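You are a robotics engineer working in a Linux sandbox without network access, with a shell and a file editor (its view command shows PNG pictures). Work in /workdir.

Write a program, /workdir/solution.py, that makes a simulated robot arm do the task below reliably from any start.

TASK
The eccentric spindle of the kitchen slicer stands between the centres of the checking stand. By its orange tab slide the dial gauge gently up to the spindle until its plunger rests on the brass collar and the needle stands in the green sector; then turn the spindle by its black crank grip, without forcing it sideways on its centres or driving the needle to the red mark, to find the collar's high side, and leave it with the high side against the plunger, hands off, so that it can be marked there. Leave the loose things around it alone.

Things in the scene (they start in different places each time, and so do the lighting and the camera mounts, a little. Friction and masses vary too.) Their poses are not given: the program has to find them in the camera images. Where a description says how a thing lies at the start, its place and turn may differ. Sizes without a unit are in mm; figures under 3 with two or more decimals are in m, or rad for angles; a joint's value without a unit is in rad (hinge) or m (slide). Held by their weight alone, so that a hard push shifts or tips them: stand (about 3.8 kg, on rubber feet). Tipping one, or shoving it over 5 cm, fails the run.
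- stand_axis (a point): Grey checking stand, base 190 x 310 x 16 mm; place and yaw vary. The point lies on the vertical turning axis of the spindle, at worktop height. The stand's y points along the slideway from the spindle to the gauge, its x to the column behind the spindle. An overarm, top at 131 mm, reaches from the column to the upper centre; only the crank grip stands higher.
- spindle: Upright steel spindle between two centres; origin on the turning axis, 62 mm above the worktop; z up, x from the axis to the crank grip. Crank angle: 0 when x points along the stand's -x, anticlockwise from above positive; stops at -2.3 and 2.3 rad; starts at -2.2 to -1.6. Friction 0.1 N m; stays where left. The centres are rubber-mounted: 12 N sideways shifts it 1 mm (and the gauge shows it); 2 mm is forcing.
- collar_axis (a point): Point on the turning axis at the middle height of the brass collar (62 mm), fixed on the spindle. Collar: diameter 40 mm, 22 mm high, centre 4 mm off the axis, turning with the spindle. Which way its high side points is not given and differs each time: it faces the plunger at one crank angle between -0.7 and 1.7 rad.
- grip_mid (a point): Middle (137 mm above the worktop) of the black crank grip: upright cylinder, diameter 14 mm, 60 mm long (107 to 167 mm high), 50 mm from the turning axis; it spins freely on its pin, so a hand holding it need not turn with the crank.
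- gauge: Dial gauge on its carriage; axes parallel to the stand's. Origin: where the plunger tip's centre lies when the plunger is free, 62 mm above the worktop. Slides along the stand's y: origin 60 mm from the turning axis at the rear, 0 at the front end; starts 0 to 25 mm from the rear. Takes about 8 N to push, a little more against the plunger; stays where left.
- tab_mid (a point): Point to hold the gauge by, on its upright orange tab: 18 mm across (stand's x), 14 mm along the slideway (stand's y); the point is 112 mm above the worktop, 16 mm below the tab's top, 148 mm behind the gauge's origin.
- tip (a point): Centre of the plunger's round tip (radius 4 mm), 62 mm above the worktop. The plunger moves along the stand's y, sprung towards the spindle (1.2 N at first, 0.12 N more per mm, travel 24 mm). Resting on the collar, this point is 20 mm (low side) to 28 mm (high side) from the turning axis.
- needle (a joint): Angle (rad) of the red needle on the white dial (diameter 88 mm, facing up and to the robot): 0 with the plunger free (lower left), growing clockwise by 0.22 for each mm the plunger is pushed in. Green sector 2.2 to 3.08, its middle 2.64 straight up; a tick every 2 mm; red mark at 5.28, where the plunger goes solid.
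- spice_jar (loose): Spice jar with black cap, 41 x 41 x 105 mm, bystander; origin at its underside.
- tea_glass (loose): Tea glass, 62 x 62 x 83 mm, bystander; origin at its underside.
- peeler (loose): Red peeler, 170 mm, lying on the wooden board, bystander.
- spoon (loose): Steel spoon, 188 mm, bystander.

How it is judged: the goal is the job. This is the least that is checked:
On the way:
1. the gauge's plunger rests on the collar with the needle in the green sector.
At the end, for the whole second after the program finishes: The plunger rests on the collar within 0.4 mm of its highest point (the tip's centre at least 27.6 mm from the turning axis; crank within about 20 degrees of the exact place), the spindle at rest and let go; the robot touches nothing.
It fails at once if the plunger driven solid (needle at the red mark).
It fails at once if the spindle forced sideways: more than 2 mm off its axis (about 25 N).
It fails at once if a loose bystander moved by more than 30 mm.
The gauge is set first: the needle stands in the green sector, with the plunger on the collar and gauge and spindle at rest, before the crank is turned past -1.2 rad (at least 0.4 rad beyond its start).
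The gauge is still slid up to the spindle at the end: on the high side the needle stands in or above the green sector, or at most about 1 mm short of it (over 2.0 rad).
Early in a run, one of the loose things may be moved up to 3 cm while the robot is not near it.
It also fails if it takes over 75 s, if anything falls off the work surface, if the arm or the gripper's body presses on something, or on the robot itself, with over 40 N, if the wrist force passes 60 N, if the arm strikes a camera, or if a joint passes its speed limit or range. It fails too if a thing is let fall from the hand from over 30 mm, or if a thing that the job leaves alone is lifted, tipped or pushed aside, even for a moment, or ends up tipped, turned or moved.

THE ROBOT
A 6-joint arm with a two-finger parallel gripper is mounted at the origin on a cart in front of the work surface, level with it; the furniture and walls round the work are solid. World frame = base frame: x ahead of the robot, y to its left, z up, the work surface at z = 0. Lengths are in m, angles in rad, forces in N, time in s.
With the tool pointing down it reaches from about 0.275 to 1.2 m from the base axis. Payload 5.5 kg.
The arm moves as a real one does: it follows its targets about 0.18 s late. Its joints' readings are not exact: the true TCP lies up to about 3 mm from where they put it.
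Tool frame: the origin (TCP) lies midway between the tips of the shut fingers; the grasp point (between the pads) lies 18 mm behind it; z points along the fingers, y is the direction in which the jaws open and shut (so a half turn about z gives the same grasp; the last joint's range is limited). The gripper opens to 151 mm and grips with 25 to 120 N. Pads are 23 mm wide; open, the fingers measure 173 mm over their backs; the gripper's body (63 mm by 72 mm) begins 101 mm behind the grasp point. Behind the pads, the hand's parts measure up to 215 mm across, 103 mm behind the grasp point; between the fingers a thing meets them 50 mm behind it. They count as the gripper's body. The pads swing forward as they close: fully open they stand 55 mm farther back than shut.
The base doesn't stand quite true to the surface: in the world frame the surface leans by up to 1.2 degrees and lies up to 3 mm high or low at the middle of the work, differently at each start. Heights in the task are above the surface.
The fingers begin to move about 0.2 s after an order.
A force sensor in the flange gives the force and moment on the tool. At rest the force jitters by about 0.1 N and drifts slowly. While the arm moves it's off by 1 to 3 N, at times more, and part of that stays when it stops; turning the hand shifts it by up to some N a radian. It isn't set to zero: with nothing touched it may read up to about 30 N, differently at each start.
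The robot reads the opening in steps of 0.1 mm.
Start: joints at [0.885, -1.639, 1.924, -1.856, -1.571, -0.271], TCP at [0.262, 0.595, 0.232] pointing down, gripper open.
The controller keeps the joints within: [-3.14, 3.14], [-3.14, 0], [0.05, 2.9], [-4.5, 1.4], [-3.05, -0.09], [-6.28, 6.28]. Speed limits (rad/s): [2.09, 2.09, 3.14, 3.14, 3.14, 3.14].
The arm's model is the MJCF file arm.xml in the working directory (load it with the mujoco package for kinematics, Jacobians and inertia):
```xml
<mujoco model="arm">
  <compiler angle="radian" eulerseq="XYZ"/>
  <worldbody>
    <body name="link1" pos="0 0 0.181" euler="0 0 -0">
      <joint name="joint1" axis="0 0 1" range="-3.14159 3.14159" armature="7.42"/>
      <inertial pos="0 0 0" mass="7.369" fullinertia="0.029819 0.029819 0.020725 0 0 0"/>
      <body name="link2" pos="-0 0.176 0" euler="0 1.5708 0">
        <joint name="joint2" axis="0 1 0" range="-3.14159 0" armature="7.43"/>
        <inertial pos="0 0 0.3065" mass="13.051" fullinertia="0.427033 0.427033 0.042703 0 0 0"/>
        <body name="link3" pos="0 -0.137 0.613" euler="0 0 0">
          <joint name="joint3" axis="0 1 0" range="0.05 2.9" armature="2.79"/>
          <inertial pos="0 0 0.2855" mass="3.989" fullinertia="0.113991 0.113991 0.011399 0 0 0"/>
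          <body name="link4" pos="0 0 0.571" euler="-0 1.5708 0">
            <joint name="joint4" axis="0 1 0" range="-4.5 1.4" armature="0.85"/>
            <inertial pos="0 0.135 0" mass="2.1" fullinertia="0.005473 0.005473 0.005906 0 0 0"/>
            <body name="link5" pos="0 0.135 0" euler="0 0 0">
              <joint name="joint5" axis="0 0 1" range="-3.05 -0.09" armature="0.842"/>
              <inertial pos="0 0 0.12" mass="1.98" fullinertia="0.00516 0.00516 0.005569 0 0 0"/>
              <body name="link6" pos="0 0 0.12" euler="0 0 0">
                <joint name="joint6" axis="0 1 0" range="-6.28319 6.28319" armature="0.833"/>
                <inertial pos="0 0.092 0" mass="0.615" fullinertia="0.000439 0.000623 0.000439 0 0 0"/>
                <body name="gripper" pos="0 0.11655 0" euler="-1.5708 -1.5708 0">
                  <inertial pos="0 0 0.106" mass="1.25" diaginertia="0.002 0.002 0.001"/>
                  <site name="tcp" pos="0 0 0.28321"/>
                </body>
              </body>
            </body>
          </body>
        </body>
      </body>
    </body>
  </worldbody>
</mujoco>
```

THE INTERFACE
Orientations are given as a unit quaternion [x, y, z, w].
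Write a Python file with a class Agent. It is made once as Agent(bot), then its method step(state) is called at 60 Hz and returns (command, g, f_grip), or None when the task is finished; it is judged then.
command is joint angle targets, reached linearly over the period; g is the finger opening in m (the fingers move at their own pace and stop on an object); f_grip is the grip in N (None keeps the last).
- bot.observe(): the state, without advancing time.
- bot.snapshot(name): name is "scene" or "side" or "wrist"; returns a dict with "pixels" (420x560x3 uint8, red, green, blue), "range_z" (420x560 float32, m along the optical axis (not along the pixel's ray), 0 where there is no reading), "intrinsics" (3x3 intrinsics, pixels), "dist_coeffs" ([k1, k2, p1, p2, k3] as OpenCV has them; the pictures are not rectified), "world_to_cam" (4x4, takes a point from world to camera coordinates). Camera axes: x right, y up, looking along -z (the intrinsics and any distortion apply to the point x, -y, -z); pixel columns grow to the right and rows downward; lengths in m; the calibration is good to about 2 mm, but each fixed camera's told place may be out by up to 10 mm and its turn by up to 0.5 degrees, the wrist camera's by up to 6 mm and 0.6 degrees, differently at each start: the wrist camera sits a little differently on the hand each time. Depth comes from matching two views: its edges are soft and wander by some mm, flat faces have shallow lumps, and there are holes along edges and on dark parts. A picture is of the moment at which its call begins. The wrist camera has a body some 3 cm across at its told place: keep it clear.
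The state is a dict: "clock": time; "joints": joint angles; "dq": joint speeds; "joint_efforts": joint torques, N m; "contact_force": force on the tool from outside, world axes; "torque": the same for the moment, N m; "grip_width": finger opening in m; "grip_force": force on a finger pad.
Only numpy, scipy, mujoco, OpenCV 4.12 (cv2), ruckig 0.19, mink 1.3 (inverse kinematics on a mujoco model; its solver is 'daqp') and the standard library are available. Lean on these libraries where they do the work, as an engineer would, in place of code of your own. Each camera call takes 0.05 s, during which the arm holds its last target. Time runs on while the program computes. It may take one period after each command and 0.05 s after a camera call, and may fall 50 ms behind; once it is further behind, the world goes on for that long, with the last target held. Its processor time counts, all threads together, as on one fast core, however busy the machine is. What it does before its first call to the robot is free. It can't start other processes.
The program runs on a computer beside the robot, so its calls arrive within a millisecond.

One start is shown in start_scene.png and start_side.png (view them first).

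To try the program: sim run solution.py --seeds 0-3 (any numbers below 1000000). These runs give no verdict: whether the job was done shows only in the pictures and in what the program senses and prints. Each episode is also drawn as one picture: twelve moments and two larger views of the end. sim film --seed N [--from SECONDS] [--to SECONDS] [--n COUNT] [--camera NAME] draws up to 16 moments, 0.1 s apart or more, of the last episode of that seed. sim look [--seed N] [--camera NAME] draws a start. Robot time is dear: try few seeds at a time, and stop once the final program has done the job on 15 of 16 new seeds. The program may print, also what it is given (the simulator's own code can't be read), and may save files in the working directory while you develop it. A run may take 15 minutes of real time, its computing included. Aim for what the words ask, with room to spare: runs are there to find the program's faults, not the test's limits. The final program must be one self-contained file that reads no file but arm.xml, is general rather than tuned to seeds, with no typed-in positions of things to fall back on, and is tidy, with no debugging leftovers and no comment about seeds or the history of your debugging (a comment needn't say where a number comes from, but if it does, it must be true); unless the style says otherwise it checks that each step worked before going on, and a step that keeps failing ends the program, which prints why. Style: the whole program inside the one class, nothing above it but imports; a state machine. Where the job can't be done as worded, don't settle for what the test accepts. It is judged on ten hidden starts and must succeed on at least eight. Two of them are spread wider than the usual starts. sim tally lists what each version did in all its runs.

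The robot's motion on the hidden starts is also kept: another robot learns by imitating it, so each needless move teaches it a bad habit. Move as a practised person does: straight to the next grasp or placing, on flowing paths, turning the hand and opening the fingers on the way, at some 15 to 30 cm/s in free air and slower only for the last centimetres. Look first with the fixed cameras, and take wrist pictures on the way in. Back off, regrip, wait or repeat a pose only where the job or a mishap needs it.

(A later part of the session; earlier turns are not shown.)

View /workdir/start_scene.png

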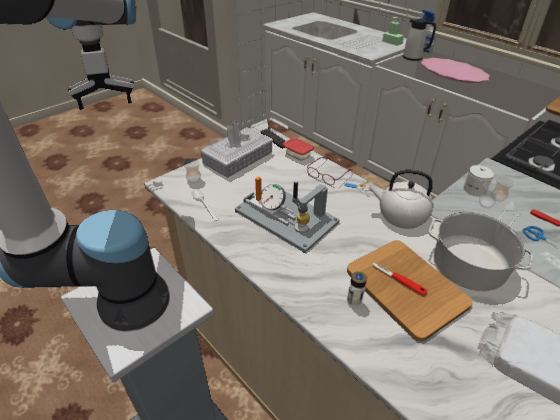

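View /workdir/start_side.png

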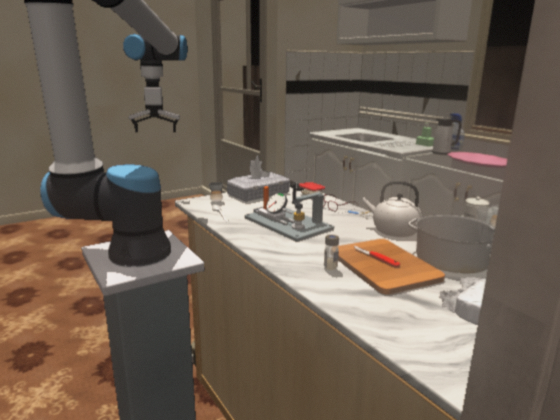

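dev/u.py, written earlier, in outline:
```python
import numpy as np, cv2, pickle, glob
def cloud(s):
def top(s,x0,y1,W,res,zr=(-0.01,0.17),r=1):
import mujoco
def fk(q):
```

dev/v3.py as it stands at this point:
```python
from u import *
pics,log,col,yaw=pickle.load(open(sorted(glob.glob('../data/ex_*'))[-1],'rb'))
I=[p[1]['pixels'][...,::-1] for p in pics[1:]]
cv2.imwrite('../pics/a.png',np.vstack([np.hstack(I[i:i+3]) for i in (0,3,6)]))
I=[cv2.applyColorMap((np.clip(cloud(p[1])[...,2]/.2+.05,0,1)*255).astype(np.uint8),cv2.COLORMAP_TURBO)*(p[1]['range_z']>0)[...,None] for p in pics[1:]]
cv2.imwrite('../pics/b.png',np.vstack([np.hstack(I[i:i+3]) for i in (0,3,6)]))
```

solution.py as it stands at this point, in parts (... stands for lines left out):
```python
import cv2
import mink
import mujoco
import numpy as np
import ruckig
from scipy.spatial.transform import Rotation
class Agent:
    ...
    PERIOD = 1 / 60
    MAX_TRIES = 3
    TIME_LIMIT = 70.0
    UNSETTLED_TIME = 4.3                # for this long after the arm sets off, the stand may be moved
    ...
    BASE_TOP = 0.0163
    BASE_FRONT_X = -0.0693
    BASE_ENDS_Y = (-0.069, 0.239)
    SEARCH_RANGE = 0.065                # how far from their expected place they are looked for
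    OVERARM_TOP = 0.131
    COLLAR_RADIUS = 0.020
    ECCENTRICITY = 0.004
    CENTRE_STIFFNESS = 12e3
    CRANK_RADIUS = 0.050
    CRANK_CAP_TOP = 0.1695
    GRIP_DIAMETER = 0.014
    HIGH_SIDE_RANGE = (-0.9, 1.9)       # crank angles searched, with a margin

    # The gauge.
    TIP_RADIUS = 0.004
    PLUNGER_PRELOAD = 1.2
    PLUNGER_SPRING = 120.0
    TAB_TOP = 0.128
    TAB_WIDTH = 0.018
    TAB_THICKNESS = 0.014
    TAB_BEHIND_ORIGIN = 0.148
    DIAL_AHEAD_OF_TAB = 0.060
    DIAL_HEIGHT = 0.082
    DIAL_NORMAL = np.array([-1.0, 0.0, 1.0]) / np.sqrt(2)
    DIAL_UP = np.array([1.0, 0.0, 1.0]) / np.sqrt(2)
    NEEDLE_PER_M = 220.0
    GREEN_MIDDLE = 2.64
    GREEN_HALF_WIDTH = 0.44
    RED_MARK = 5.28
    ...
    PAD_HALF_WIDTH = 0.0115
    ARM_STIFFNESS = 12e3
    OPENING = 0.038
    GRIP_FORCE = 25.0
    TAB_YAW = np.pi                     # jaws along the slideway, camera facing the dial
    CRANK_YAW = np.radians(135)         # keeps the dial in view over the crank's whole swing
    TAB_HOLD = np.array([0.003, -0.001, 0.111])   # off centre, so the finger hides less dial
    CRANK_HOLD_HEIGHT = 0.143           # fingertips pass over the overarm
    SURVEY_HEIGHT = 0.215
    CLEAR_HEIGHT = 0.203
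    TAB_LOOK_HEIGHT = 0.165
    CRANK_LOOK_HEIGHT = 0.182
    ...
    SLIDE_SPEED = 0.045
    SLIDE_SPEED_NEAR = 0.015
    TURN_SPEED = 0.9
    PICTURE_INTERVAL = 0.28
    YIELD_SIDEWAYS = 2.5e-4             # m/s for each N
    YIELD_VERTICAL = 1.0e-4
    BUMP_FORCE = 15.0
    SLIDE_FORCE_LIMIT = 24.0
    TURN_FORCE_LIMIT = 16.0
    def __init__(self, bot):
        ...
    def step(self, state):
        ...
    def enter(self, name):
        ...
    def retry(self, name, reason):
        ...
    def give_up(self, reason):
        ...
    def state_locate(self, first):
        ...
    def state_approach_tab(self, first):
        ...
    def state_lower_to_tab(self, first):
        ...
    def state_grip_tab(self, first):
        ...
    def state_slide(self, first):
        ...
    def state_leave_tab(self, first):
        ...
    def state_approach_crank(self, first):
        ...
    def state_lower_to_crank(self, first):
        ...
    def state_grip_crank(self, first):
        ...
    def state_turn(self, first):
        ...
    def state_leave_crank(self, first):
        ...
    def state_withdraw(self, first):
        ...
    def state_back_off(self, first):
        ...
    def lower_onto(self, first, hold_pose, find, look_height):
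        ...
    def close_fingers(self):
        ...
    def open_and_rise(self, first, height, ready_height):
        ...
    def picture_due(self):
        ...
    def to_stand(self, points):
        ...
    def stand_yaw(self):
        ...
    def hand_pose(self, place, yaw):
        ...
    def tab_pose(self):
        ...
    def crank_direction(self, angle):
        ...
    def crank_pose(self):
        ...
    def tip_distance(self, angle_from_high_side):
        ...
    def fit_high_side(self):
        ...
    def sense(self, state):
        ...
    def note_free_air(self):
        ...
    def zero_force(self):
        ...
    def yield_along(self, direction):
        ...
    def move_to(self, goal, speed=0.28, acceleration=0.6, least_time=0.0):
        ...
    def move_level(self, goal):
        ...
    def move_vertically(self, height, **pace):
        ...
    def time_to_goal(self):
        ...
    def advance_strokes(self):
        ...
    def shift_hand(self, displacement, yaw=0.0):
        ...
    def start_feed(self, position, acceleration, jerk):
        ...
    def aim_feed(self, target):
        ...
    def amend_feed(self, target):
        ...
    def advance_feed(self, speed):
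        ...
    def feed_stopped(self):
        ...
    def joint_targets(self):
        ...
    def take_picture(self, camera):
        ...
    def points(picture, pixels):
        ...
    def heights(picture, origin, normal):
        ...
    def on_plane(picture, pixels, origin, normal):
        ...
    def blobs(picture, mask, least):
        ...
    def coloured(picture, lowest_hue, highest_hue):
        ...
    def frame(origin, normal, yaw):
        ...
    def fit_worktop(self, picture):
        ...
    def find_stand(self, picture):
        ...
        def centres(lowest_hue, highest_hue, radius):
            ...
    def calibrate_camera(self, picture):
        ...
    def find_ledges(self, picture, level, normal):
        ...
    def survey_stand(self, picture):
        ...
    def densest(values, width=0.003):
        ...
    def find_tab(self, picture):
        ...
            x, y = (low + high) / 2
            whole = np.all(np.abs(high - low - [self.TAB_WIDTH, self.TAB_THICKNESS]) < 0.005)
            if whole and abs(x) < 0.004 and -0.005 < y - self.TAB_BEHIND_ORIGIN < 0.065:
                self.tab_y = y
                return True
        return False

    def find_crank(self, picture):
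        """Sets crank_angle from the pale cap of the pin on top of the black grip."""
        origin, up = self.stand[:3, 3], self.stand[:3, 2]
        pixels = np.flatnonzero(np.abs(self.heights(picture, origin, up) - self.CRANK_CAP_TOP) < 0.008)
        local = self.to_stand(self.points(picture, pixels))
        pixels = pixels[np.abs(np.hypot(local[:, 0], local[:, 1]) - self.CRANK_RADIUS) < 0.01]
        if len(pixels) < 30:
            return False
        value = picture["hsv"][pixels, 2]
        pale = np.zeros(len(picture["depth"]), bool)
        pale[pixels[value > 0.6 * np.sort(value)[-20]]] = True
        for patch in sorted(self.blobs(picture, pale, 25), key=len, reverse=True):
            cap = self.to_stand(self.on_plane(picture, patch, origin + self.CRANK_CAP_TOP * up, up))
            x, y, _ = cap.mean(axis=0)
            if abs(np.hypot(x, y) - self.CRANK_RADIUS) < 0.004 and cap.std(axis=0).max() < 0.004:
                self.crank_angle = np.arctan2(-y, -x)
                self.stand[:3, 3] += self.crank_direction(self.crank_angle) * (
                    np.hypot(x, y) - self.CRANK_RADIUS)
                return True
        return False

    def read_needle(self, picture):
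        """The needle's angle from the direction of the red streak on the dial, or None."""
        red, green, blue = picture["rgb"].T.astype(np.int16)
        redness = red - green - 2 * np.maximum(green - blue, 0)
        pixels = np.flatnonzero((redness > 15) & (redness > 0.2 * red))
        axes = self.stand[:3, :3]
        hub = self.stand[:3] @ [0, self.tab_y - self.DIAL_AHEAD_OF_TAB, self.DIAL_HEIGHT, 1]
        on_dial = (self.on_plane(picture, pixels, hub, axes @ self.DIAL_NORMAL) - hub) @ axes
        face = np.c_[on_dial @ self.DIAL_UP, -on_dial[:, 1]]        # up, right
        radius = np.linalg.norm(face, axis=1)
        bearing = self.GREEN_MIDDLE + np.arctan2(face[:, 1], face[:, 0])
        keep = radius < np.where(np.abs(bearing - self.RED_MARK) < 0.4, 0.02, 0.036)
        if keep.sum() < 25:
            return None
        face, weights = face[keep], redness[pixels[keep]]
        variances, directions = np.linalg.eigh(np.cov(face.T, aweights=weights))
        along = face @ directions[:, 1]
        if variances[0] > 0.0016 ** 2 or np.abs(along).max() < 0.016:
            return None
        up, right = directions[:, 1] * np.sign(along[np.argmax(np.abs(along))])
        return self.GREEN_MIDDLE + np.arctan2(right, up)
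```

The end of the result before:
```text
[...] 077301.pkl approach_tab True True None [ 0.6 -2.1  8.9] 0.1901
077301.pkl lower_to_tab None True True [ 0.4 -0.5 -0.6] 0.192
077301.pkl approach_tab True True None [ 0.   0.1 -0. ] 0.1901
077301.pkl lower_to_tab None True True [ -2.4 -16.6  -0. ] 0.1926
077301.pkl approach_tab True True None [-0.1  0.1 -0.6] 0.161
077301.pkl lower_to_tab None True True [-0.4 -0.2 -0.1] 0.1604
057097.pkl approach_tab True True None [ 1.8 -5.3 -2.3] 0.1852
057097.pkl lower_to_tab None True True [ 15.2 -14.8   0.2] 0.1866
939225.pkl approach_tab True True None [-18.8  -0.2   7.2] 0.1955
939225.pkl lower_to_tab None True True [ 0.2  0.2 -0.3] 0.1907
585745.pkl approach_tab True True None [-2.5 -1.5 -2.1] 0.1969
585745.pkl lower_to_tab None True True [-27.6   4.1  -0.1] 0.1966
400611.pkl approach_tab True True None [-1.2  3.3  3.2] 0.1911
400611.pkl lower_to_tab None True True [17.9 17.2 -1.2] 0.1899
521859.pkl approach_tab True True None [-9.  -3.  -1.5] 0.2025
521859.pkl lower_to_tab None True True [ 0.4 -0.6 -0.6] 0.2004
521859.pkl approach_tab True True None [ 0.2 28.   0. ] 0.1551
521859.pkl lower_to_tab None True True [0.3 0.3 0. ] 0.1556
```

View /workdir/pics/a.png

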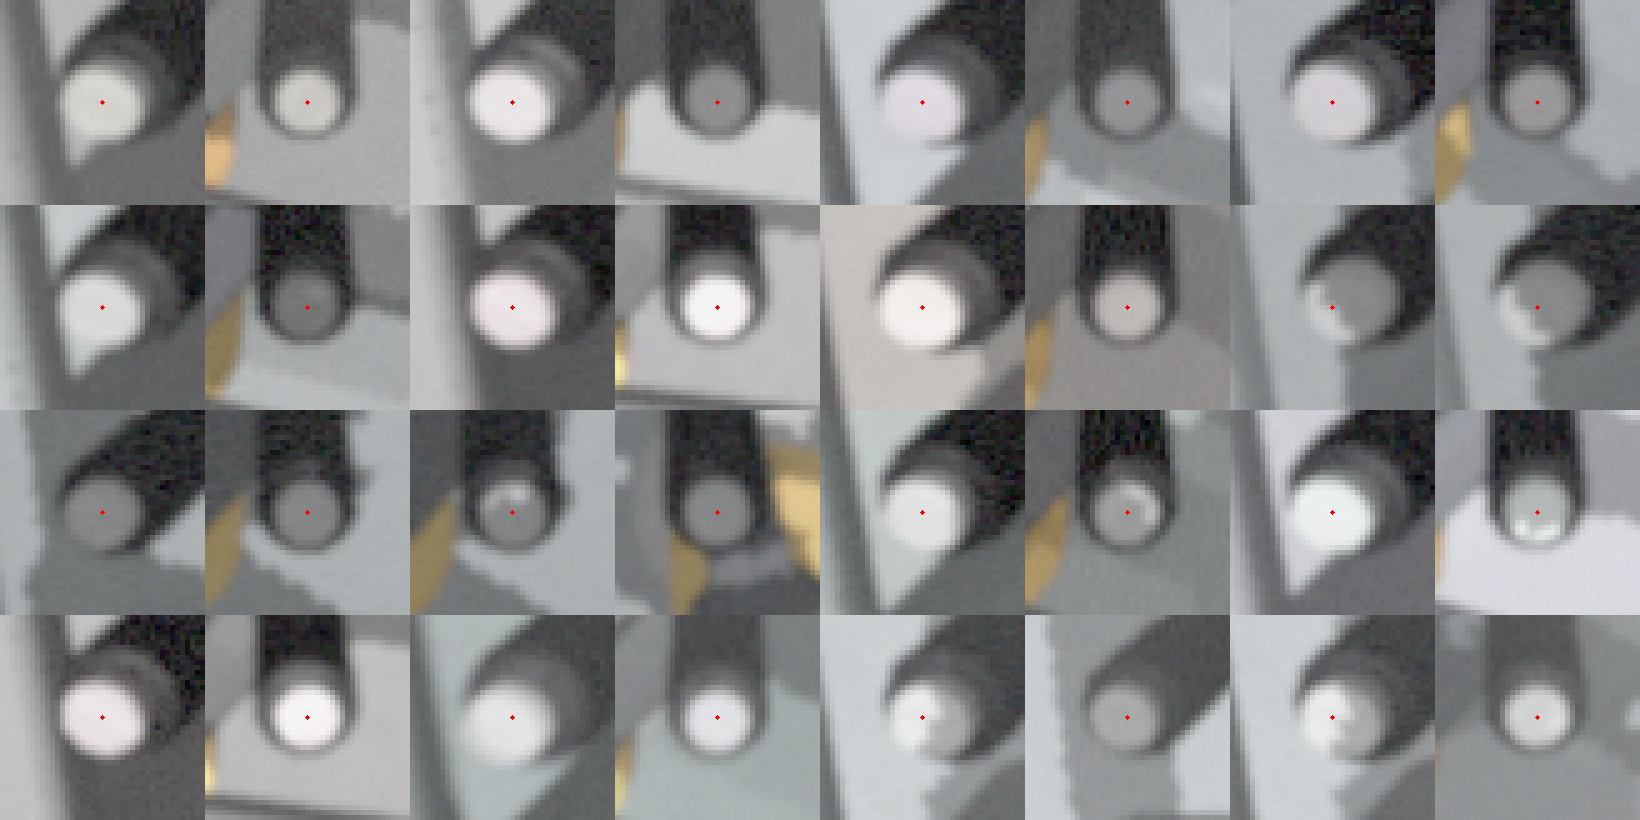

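```bash
cd /workdir/dev; cat > t4.py <<'E'
from u import *
import sys,os; os.chdir('/workdir'); sys.path.insert(0,'.')
from solution import Agent
class B:
    def snapshot(s,n): return s.p
b=B();a=Agent(b)
for f in sorted(glob.glob('data/run_*'))[1:]:
    d=pickle.load(open(f,'rb'));a.ray_tables={}
    for p in d['pics']:
        if p['state'] not in('leave_tab','lower_to_crank'):continue
        a.sense(p['st']);b.p=s=p['shot'];a.stand=p['stand'].copy();a.tab_y=p['tab_y'];a.camera_shift=p['shift'];pic=a.take_picture('wrist')
        a.survey_stand(pic);a.find_crank(pic);W=a.stand[:3,3]+.05*a.crank_direction(a.crank_angle)
        o,up=a.stand[:3,3],a.stand[:3,2];H=a.heights(pic,o,up);out=[]
        for lo in (.163,.166):
            m=((H>lo)&(H<.174)).reshape(pic['shape']).astype(np.uint8);m=cv2.morphologyEx(cv2.morphologyEx(m,cv2.MORPH_CLOSE,np.ones((3,3))),cv2.MORPH_OPEN,np.ones((5,5))).ravel()>0
            out.append([(len(q),((a.on_plane(pic,q,o+.169*up,up).mean(0)-W-.169*up)@a.tool_rotation*1e3)[:2].round(1).tolist()) for q in a.blobs(pic,m,30)])
        print(p['state'][:5],*out)
E
python t4.py
```

```text
leave [(89, [31.4, 85.9]), (135, [31.3, 133.3]), (451, [2.6, 2.7])] [(94, [30.9, 133.9]), (45, [31.0, 85.8]), (346, [1.8, 2.0])]
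lower [(256, [2.2, -0.0])] [(208, [1.7, 0.1])]
leave [(119, [35.5, 134.5]), (129, [35.1, 88.3]), (432, [2.4, 2.4])] [(55, [35.0, 86.8]), (35, [35.0, 135.5]), (296, [1.6, 1.5])]
lower [(301, [2.5, 0.1])] [(203, [0.8, -0.0])]
leave [(462, [15.0, 128.8]), (357, [16.5, 86.0]), (488, [2.5, 2.7])] [(398, [14.7, 129.0]), (262, [15.8, 86.2]), (376, [1.8, 1.9])]
lower [(266, [2.1, -0.0])] [(207, [1.3, -0.0])]
leave [(101, [11.8, 83.1]), (30, [11.4, 134.1]), (30, [10.1, 129.4]), (502, [2.4, 2.9])] [(59, [11.4, 82.3]), (30, [10.1, 129.4]), (384, [1.6, 2.1])]
lower [(268, [2.3, 0.1])] [(228, [1.7, 0.1])]
leave [(119, [30.3, 88.0]), (122, [30.6, 136.0]), (486, [2.5, 2.8])] [(82, [29.8, 87.5]), (371, [1.8, 1.9])]
lower [(268, [2.1, 0.1])] [(236, [1.8, 0.1])]
leave [(171, [35.2, 92.2]), (191, [35.8, 136.4]), (35, [21.9, 93.6]), (126, [19.0, 134.3]), (458, [2.6, 3.0])] [(139, [34.4, 92.4]), (136, [35.2, 136.4]), (35, [21.9, 93.6]), (114, [19.2, 134.4]), (365, [2.2, 2.2])]
lower [(254, [2.2, 0.1])] [(205, [1.7, 0.1])]
leave [(63, [13.7, 126.0]), (53, [14.5, 130.7]), (47, [13.3, 85.2]), (448, [2.1, 2.8])] [(45, [13.2, 126.3]), (30, [14.1, 130.8]), (335, [1.3, 1.9])]
lower [(228, [1.5, 0.3])] [(192, [1.3, 0.4])]
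leave [(149, [16.6, 134.5]), (132, [16.6, 88.3]), (446, [2.7, 4.1])] [(91, [16.2, 88.2]), (92, [16.0, 134.9]), (350, [2.0, 3.5])]
leave [(119, [16.8, 132.9]), (30, [17.1, 83.8]), (41, [16.6, 89.8]), (432, [2.2, 2.8])] [(91, [16.3, 132.9]), (326, [1.5, 1.9])]
leave [(329, [1.7, 1.8])] [(241, [1.2, 1.0])]
lower [(275, [2.3, -0.3])] [(215, [1.3, -0.2])]
lower [(270, [2.0, 0.0])] [(223, [1.5, 0.0])]
lower [(283, [1.9, -0.2])] [(232, [1.3, -0.0])]
leave [(259, [22.6, 91.0]), (42, [27.5, 137.2]), (50, [25.7, 133.0]), (151, [14.0, 133.3]), (413, [2.9, 2.2])] [(222, [22.1, 91.2]), (30, [27.0, 137.2]), (30, [24.6, 133.1]), (137, [14.3, 133.4]), (338, [2.1, 1.6])]
lower [(242, [2.1, -0.3])] [(190, [1.5, -0.2])]
leave [(145, [29.3, 86.0]), (144, [29.5, 132.6]), (476, [2.4, 2.7])] [(108, [28.7, 86.1]), (94, [28.9, 132.9]), (366, [1.8, 1.9])]
lower [(244, [2.4, 0.0])] [(199, [1.9, -0.1])]
leave [(308, [32.3, 92.0]), (98, [37.6, 138.1]), (211, [22.7, 134.0]), (432, [2.8, 2.5])] [(218, [32.5, 91.9]), (64, [37.2, 137.9]), (185, [22.5, 134.2]), (340, [2.1, 2.0])]
lower [(265, [2.2, -0.2])] [(215, [1.7, -0.2])]
leave [(123, [23.3, 84.4]), (137, [23.5, 130.3]), (476, [2.4, 3.2])] [(94, [23.0, 84.1]), (85, [23.1, 130.7]), (360, [1.8, 2.4])]
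lower [(240, [2.4, -0.0])] [(186, [1.9, -0.1])]
leave [(150, [14.8, 83.3]), (194, [13.2, 128.4]), (492, [2.1, 3.4]), (30, [-2.8, 126.5])] [(106, [14.3, 83.3]), (139, [12.8, 128.3]), (396, [1.6, 2.6]), (30, [-2.8, 126.5])]
leave [(286, [1.5, 2.4])] [(214, [0.9, 1.7])]
leave [(188, [14.7, 83.6]), (211, [13.0, 128.2]), (497, [2.1, 3.2]), (30, [3.1, 126.6]), (30, [-1.1, 126.0])] [(124, [14.8, 83.3]), (50, [15.1, 131.2]), (96, [10.8, 126.6]), (397, [1.6, 2.6])]
lower [(286, [2.3, -0.3])] [(233, [1.7, -0.2])]
```

```bash
cd /workdir; python - <<'E'
s=open('solution.py').read()
i=s.index('    def find_crank');j=s.index('    def read_needle')
s=s[:i]+'''    def find_crank(self, picture):
        """Sets crank_angle from the top of the grip, the highest thing on the stand."""
        origin, up = self.stand[:3, 3], self.stand[:3, 2]
        top = np.abs(self.heights(picture, origin, up) - self.GRIP_TOP) < 0.004
        top = top.reshape(picture["shape"]).astype(np.uint8)
        top = cv2.morphologyEx(top, cv2.MORPH_CLOSE, np.ones((3, 3)))
        top = cv2.morphologyEx(top, cv2.MORPH_OPEN, np.ones((5, 5))).ravel() > 0
        for patch in sorted(self.blobs(picture, top, 80), key=len, reverse=True):
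            disc = self.to_stand(self.on_plane(picture, patch, origin + self.GRIP_OUTLINE * up, up))
            x, y, _ = disc.mean(axis=0)
            off_circle = np.hypot(x, y) - self.CRANK_RADIUS
            if abs(off_circle) < 0.006 and disc.std(axis=0).max() < 0.005:
                self.crank_angle = np.arctan2(-y, -x)
                self.stand[:3, 3] += self.crank_direction(self.crank_angle) * off_circle
                return True
        return False

'''+s[j:]
s=s.replace("    CRANK_CAP_TOP = 0.1695\n","    GRIP_TOP = 0.170                    # with the head of its pin\n    GRIP_OUTLINE = 0.165                # height at which the top's blurred outline is centred\n")
assert 'CRANK_CAP_TOP' not in s
open('solution.py','w').write(s)
E
cd dev; python t2.py | cut -c1-130; cd ..; sim run solution.py --seeds 200-203 | grep -v drawn
```

```text
('999318.pkl', 'leave_tab', 6.9) True True [ 0.5  0.5 -0.6] [-0.1 -0.5] -2.043
('999318.pkl', 'lower_to_crank', 8.4) True True [-0.1  0.  -0.6] [-0.1 -0.8] -2.018
('192328.pkl', 'leave_tab', 7.97) True True [-0.   1.2 -0.8] [-0.8 -0.5] -2.162
('192328.pkl', 'lower_to_crank', 9.53) True True [-0.5  0.  -0.6] [-1.5 -1. ] -2.151
('940347.pkl', 'leave_tab', 7.28) True True [ 0.1  0.  -0.4] [-0.2 -0.6] -1.857
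('940347.pkl', 'lower_to_crank', 8.7) True True [-0.6 -1.1 -0.6] [0. 0.] -1.842
('470109.pkl', 'leave_tab', 7.22) True True [ 0.2  0.3 -0.2] [-0.2 -0.8] -1.624
('470109.pkl', 'lower_to_crank', 8.52) True True [-1.3 -0.6 -0.8] [-0.1 -0.4] -1.611
('462339.pkl', 'leave_tab', 10.37) True True [-1.   0.1 -0.1] [-0.3 -0.2] -2.04
('462339.pkl', 'lower_to_crank', 11.88) True True [-0.4  0.   0.2] [-1.7 -1.2] -2.042
('761385.pkl', 'leave_tab', 11.95) True True [-0.7 -0.2 -0.1] [-0.2 -0.2] -2.189
('761385.pkl', 'lower_to_crank', 13.55) True True [ 1.6  0.  -0.3] [-0.6 -0.5] -2.178
('011103.pkl', 'leave_tab', 7.23) True True [-0.  -0.2 -0.2] [-0.  -0.2] -1.695
('011103.pkl', 'lower_to_crank', 8.57) True True [ 1.4 -2.3  0.4] [0.2 0.9] -1.683
('077301.pkl', 'leave_tab', 7.42) True True [-0.4  0.6 -0.8] [ 0.  -0.3] -1.733
('077301.pkl', 'leave_tab', 11.55) True True [ 0.2  0.5 -0.1] [ 0.1 -0.4] -1.737
('077301.pkl', 'leave_tab', 11.83) True True [-0.5 -0.3  0. ] [ 0.1 -0.6] -1.728
('077301.pkl', 'lower_to_crank', 13.18) True True [-0.9 -0.9 -1.5] [-0.  0.] -1.706
('077301.pkl', 'lower_to_crank', 13.45) True True [ 0.1  0.  -0. ] [-0.   0.2] -1.703
('077301.pkl', 'lower_to_crank', 18.5) True True [-1.1 -0.2 -0.6] [ 0.6 -0.2] -0.577
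('057097.pkl', 'leave_tab', 8.42) True True [ 0.  -0.1 -0.3] [-0.2 -0.9] -1.946
('057097.pkl', 'lower_to_crank', 9.85) True True [ 0.6  0.  -0.5] [-0.  -0.2] -1.919
('939225.pkl', 'leave_tab', 8.67) True True [-0.1 -0.  -0.3] [-0.3 -0.1] -2.013
('939225.pkl', 'lower_to_crank', 10.13) True True [-0.8  0.  -0.9] [-0.9 -0.5] -1.999
('585745.pkl', 'leave_tab', 9.05) True True [ 0.  -1.1 -0.1] [-0.1 -0.1] -2.19
('585745.pkl', 'lower_to_crank', 10.62) True True [ 1.8  0.  -0.3] [-0.9 -0.7] -2.168
('400611.pkl', 'leave_tab', 8.65) True True [-0.1  0.7 -0.3] [-0.3 -0.6] -1.881
('400611.pkl', 'lower_to_crank', 10.05) True True [-0.7 -2.  -0.6] [0.  0.1] -1.849
('521859.pkl', 'leave_tab', 9.07) True True [-0.5 -0.3 -0.2] [-0.3 -0.8] -1.714
('521859.pkl', 'leave_tab', 9.35) needle None None
('521859.pkl', 'leave_tab', 9.35) True True [ 0.4 28.3 -0. ] [0. 0.] -1.715
('521859.pkl', 'leave_tab', 13.3) True True [-0.3  0.4  0. ] [-0.5 -1.1] -1.707
('521859.pkl', 'lower_to_crank', 14.62) True True [ 0.7  0.7 -0.2] [-0.3 -0.6] -1.694
373
seed 200: ran (17.47 s)
  peaks (forces smoothed over 0.04 s; joint_speed as a share of its limit): {'wrist_N': 11.49, 'joint_speed': 0.42}
  printed:
    gauge set: needle at 2.66 rad
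    high side at crank angle 0.39 rad, crank left at 0.45 rad, needle at 4.10 rad
seed 201: ran (17.8 s)
  peaks (forces smoothed over 0.04 s; joint_speed as a share of its limit): {'wrist_N': 11.28, 'joint_speed': 0.41}
  printed:
    gauge set: needle at 2.63 rad
    high side at crank angle 0.45 rad, crank left at 0.52 rad, needle at 4.08 rad
seed 202: ran (18.07 s)
  peaks (forces smoothed over 0.04 s; joint_speed as a share of its limit): {'wrist_N': 11.02, 'joint_speed': 0.46}
  printed:
    gauge set: needle at 2.58 rad
    high side at crank angle 0.65 rad, crank left at 0.67 rad, needle at 4.24 rad
seed 203: ran (16.4 s)
  peaks (forces smoothed over 0.04 s; joint_speed as a share of its limit): {'wrist_N': 11.23, 'joint_speed': 0.45}
  printed:
    gauge set: needle at 2.60 rad
    high side at crank angle -0.37 rad, crank left at -0.47 rad, needle at 3.59 rad
4 run
```

```bash
cd /workdir; sim run solution.py --seeds 204-209 | grep -vE "drawn|printed"
```

```text
seed 204: ran (17.18 s)
  peaks (forces smoothed over 0.04 s; joint_speed as a share of its limit): {'wrist_N': 11.09, 'joint_speed': 0.43}
    gauge set: needle at 2.60 rad
    high side at crank angle 0.33 rad, crank left at 0.32 rad, needle at 4.03 rad
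seed 205: ran (18.98 s)
  peaks (forces smoothed over 0.04 s; joint_speed as a share of its limit): {'wrist_N': 11.31, 'joint_speed': 0.44}
    gauge set: needle at 2.62 rad
    high side at crank angle 1.40 rad, crank left at 1.38 rad, needle at 4.34 rad
seed 206: ran (18.17 s)
  peaks (forces smoothed over 0.04 s; joint_speed as a share of its limit): {'wrist_N': 11.16, 'joint_speed': 0.37}
    gauge set: needle at 2.61 rad
    high side at crank angle 1.49 rad, crank left at 1.49 rad, needle at 4.35 rad
seed 207: ran (17.08 s)
  peaks (forces smoothed over 0.04 s; joint_speed as a share of its limit): {'wrist_N': 12.5, 'joint_speed': 0.37}
    gauge set: needle at 2.61 rad
    high side at crank angle 0.54 rad, crank left at 0.60 rad, needle at 4.06 rad
seed 208: ran (15.93 s)
  peaks (forces smoothed over 0.04 s; joint_speed as a share of its limit): {'wrist_N': 11.54, 'joint_speed': 0.35}
    gauge set: needle at 2.64 rad
    high side at crank angle -0.20 rad, crank left at -0.27 rad, needle at 3.46 rad
seed 209: ran (17.05 s)
  peaks (forces smoothed over 0.04 s; joint_speed as a share of its limit): {'wrist_N': 11.61, 'joint_speed': 0.42}
    gauge set: needle at 2.63 rad
    high side at crank angle -0.08 rad, crank left at -0.04 rad, needle at 3.94 rad
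6 run
```

```bash
cd /workdir; sim run solution.py --seeds 210-215 | grep -vE "drawn|printed"; sim tally solution.py | tail -30; python - <<'E'
import cv2,glob,os,numpy as np
I=[]
for s in range(200,216):
    f=max(glob.glob(f'pics/film_*_{s}.png'),key=os.path.getmtime);im=cv2.imread(f)[675:,:600];im=cv2.resize(im,(480,360),interpolation=cv2.INTER_AREA);cv2.putText(im,str(s),(5,40),0,.8,(255,0,0),2);I.append(im)
cv2.imwrite('pics/a.png',np.vstack([np.hstack(I[i:i+4]) for i in range(0,16,4)]))
E
```

View /workdir/pics/a.png

```text
seed 210: ran (18.17 s)
  peaks (forces smoothed over 0.04 s; joint_speed as a share of its limit): {'wrist_N': 11.28, 'joint_speed': 0.47}
    gauge set: needle at 2.72 rad
    high side at crank angle 0.37 rad, crank left at 0.43 rad, needle at 4.30 rad
seed 211: ran (16.97 s)
  peaks (forces smoothed over 0.04 s; joint_speed as a share of its limit): {'wrist_N': 12.22, 'joint_speed': 0.43}
    gauge set: needle at 2.63 rad
    high side at crank angle -0.68 rad, crank left at -0.69 rad, needle at 3.34 rad
seed 212: ran (18.88 s)
  peaks (forces smoothed over 0.04 s; joint_speed as a share of its limit): {'wrist_N': 13.08, 'joint_speed': 0.44}
    gauge set: needle at 2.67 rad
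    high side at crank angle 1.38 rad, crank left at 1.37 rad, needle at 4.35 rad
seed 213: ran (16.23 s)
  peaks (forces smoothed over 0.04 s; joint_speed as a share of its limit): {'wrist_N': 12.15, 'joint_speed': 0.43}
    gauge set: needle at 2.60 rad
    high side at crank angle -0.32 rad, crank left at -0.41 rad, needle at 3.60 rad
seed 214: ran (17.3 s)
  peaks (forces smoothed over 0.04 s; joint_speed as a share of its limit): {'wrist_N': 11.76, 'joint_speed': 0.44}
    gauge set: needle at 2.55 rad
    high side at crank angle -0.28 rad, crank left at -0.30 rad, needle at 3.55 rad
seed 215: ran (18.85 s)
  peaks (forces smoothed over 0.04 s; joint_speed as a share of its limit): {'wrist_N': 12.69, 'joint_speed': 0.41}
    gauge set: needle at 2.65 rad
    high side at crank angle 1.54 rad, crank left at 1.53 rad, needle at 4.36 rad
6 run
version 1, dev/cap.py: 6 runs, on seeds 0-5; peak wrist force 0 N, highest fall 0 mm, largest shift of a thing to be left alone 0 mm
version 2, dev/explore.py: 1 runs, on seeds 1; peak wrist force 1 N, highest fall 0 mm, largest shift of a thing to be left alone 0 mm
version 3, dev/rec.py: 11 runs, on seeds 1-2,5-8,12,15,22,103; peak wrist force 65 N, highest fall 0 mm, largest shift of a thing to be left alone 0 mm
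version 4, dev/sweep.py: 3 runs, on seeds 1,3-4; peak wrist force 12 N, highest fall 0 mm, largest shift of a thing to be left alone 0 mm
version 5, dev/fault.py: 1 runs, on seeds 0; peak wrist force 15 N, highest fall 0 mm, largest shift of a thing to be left alone 0 mm
version 6, dev/watch.py: 19 runs, on seeds 1-3,5,7-21; peak wrist force 0 N, highest fall 0 mm, largest shift of a thing to be left alone 0 mm
version 7, dev/watch2.py: 4 runs, on seeds 0-1,5,7; peak wrist force 1 N, highest fall 0 mm, largest shift of a thing to be left alone 0 mm
version 8, dev/watch3.py: 20 runs, on seeds 2-3,5,8-24; peak wrist force 2 N, highest fall 0 mm, largest shift of a thing to be left alone 0 mm
version 9, solution.py: 4 runs, on seeds 100-103; peak wrist force 12 N, highest fall 0 mm, largest shift of a thing to be left alone 0 mm
version 10, solution.py as it stands: 16 runs, on seeds 200-215; peak wrist force 13 N, highest fall 0 mm, largest shift of a thing to be left alone 0 mm
```

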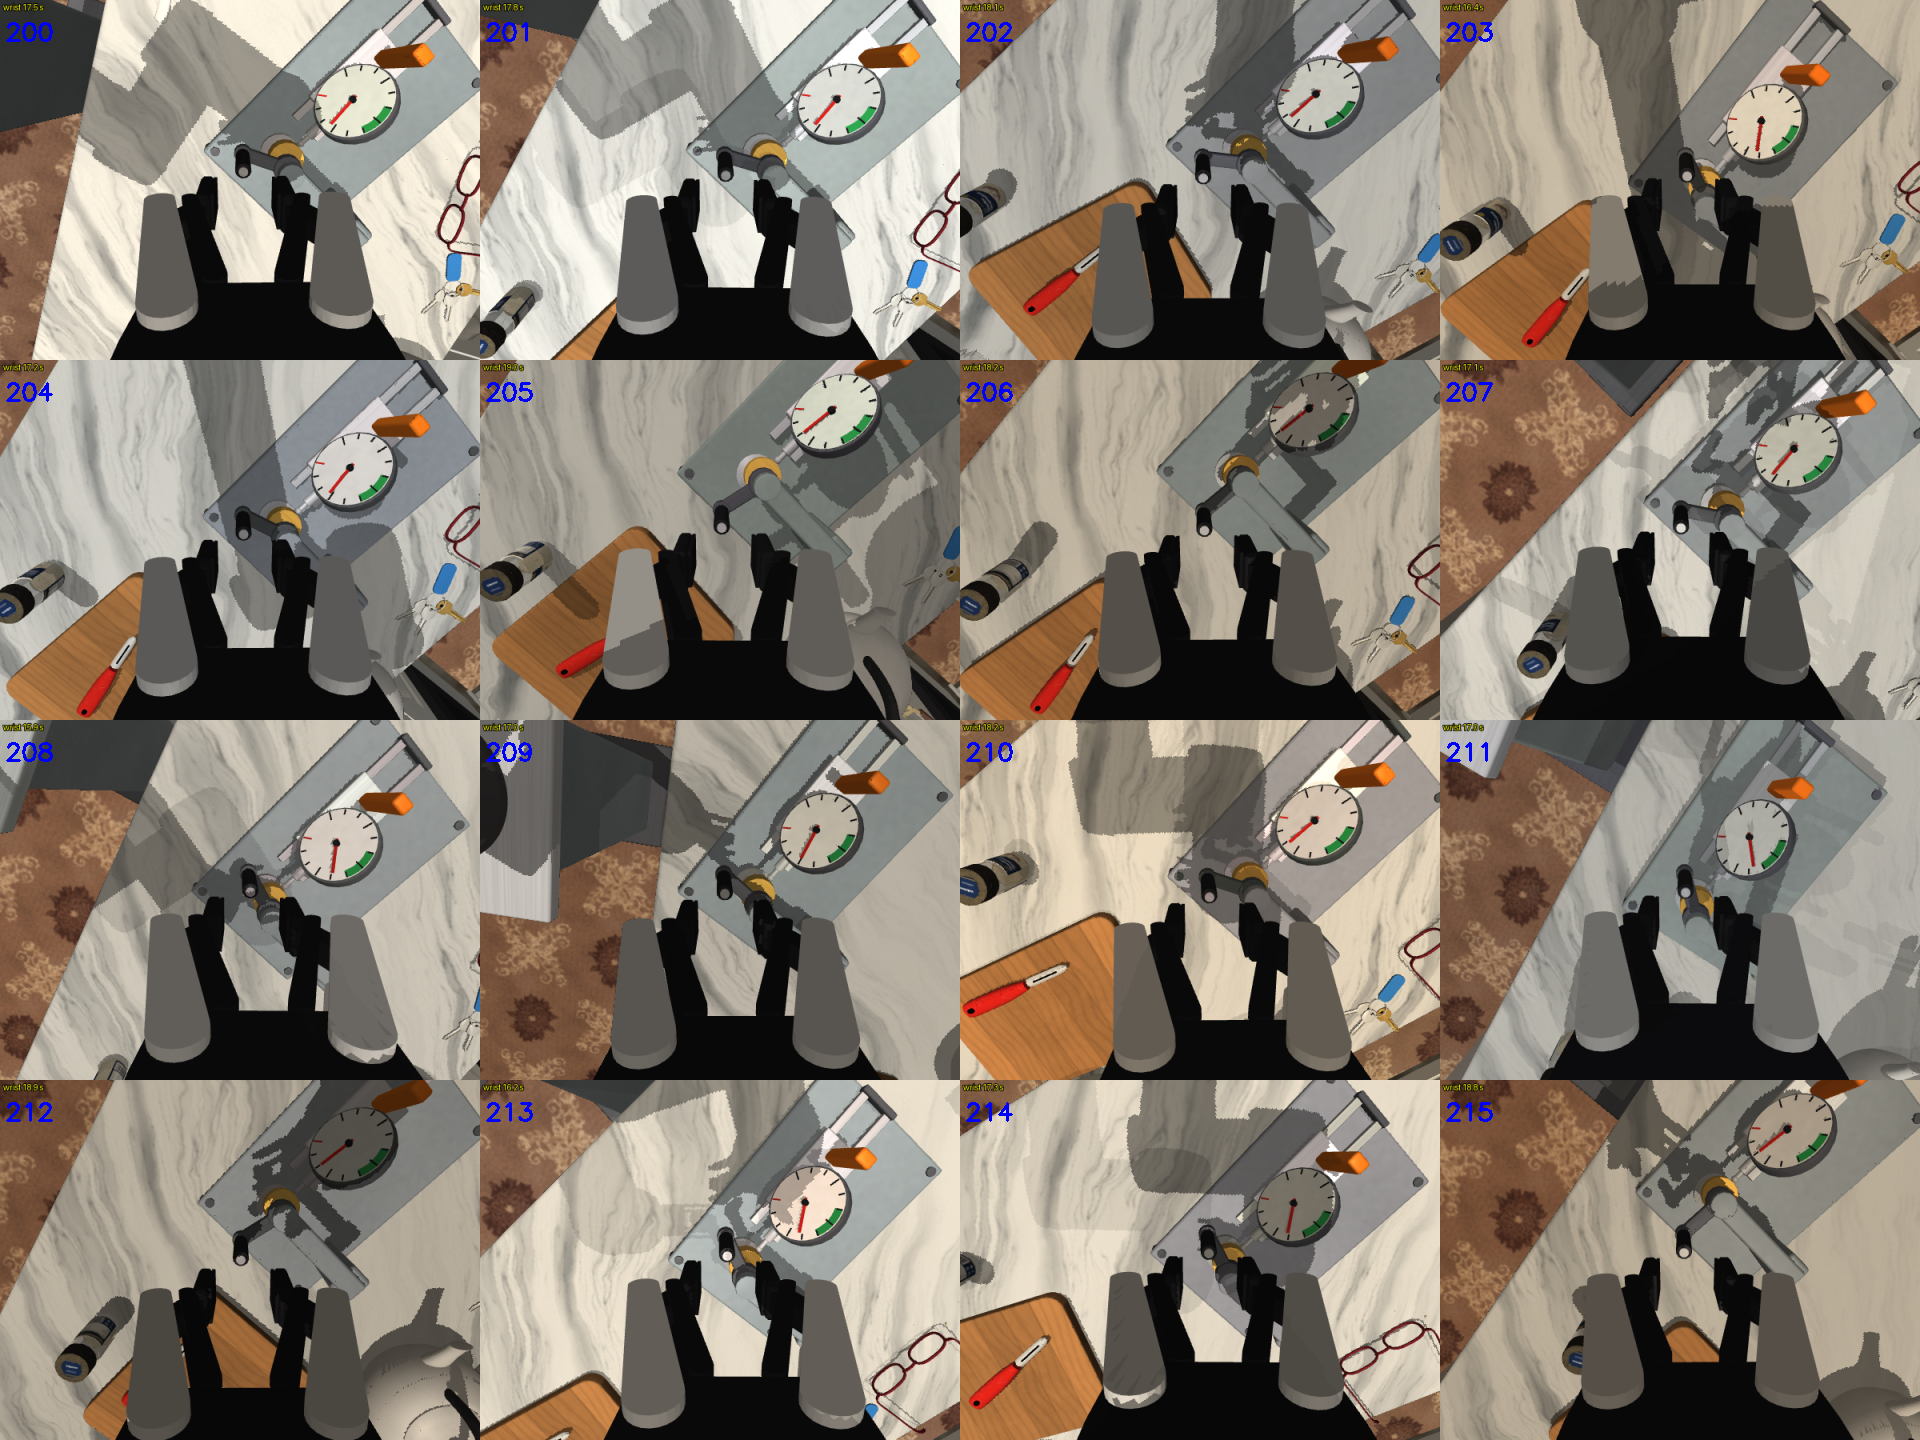

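```bash
cd /workdir; python - <<'E'
import ast,re
s=open('solution.py').read();t=ast.parse(s)
print([type(n).__name__ for n in t.body],len(s.splitlines()))
print('unused',[n for n in re.findall(r'^    (?:def )?([A-Za-z_]+)(?: =|\()',s,re.M) if s.count(n)<2 and not n.startswith(('state_','__'))])
E
grep -niE "seed|debug|open\(|pickle" solution.py; rm -rf data __pycache__ dev/__pycache__
```

```text
['Import', 'Import', 'Import', 'Import', 'Import', 'ImportFrom', 'ClassDef'] 808
unused []
```

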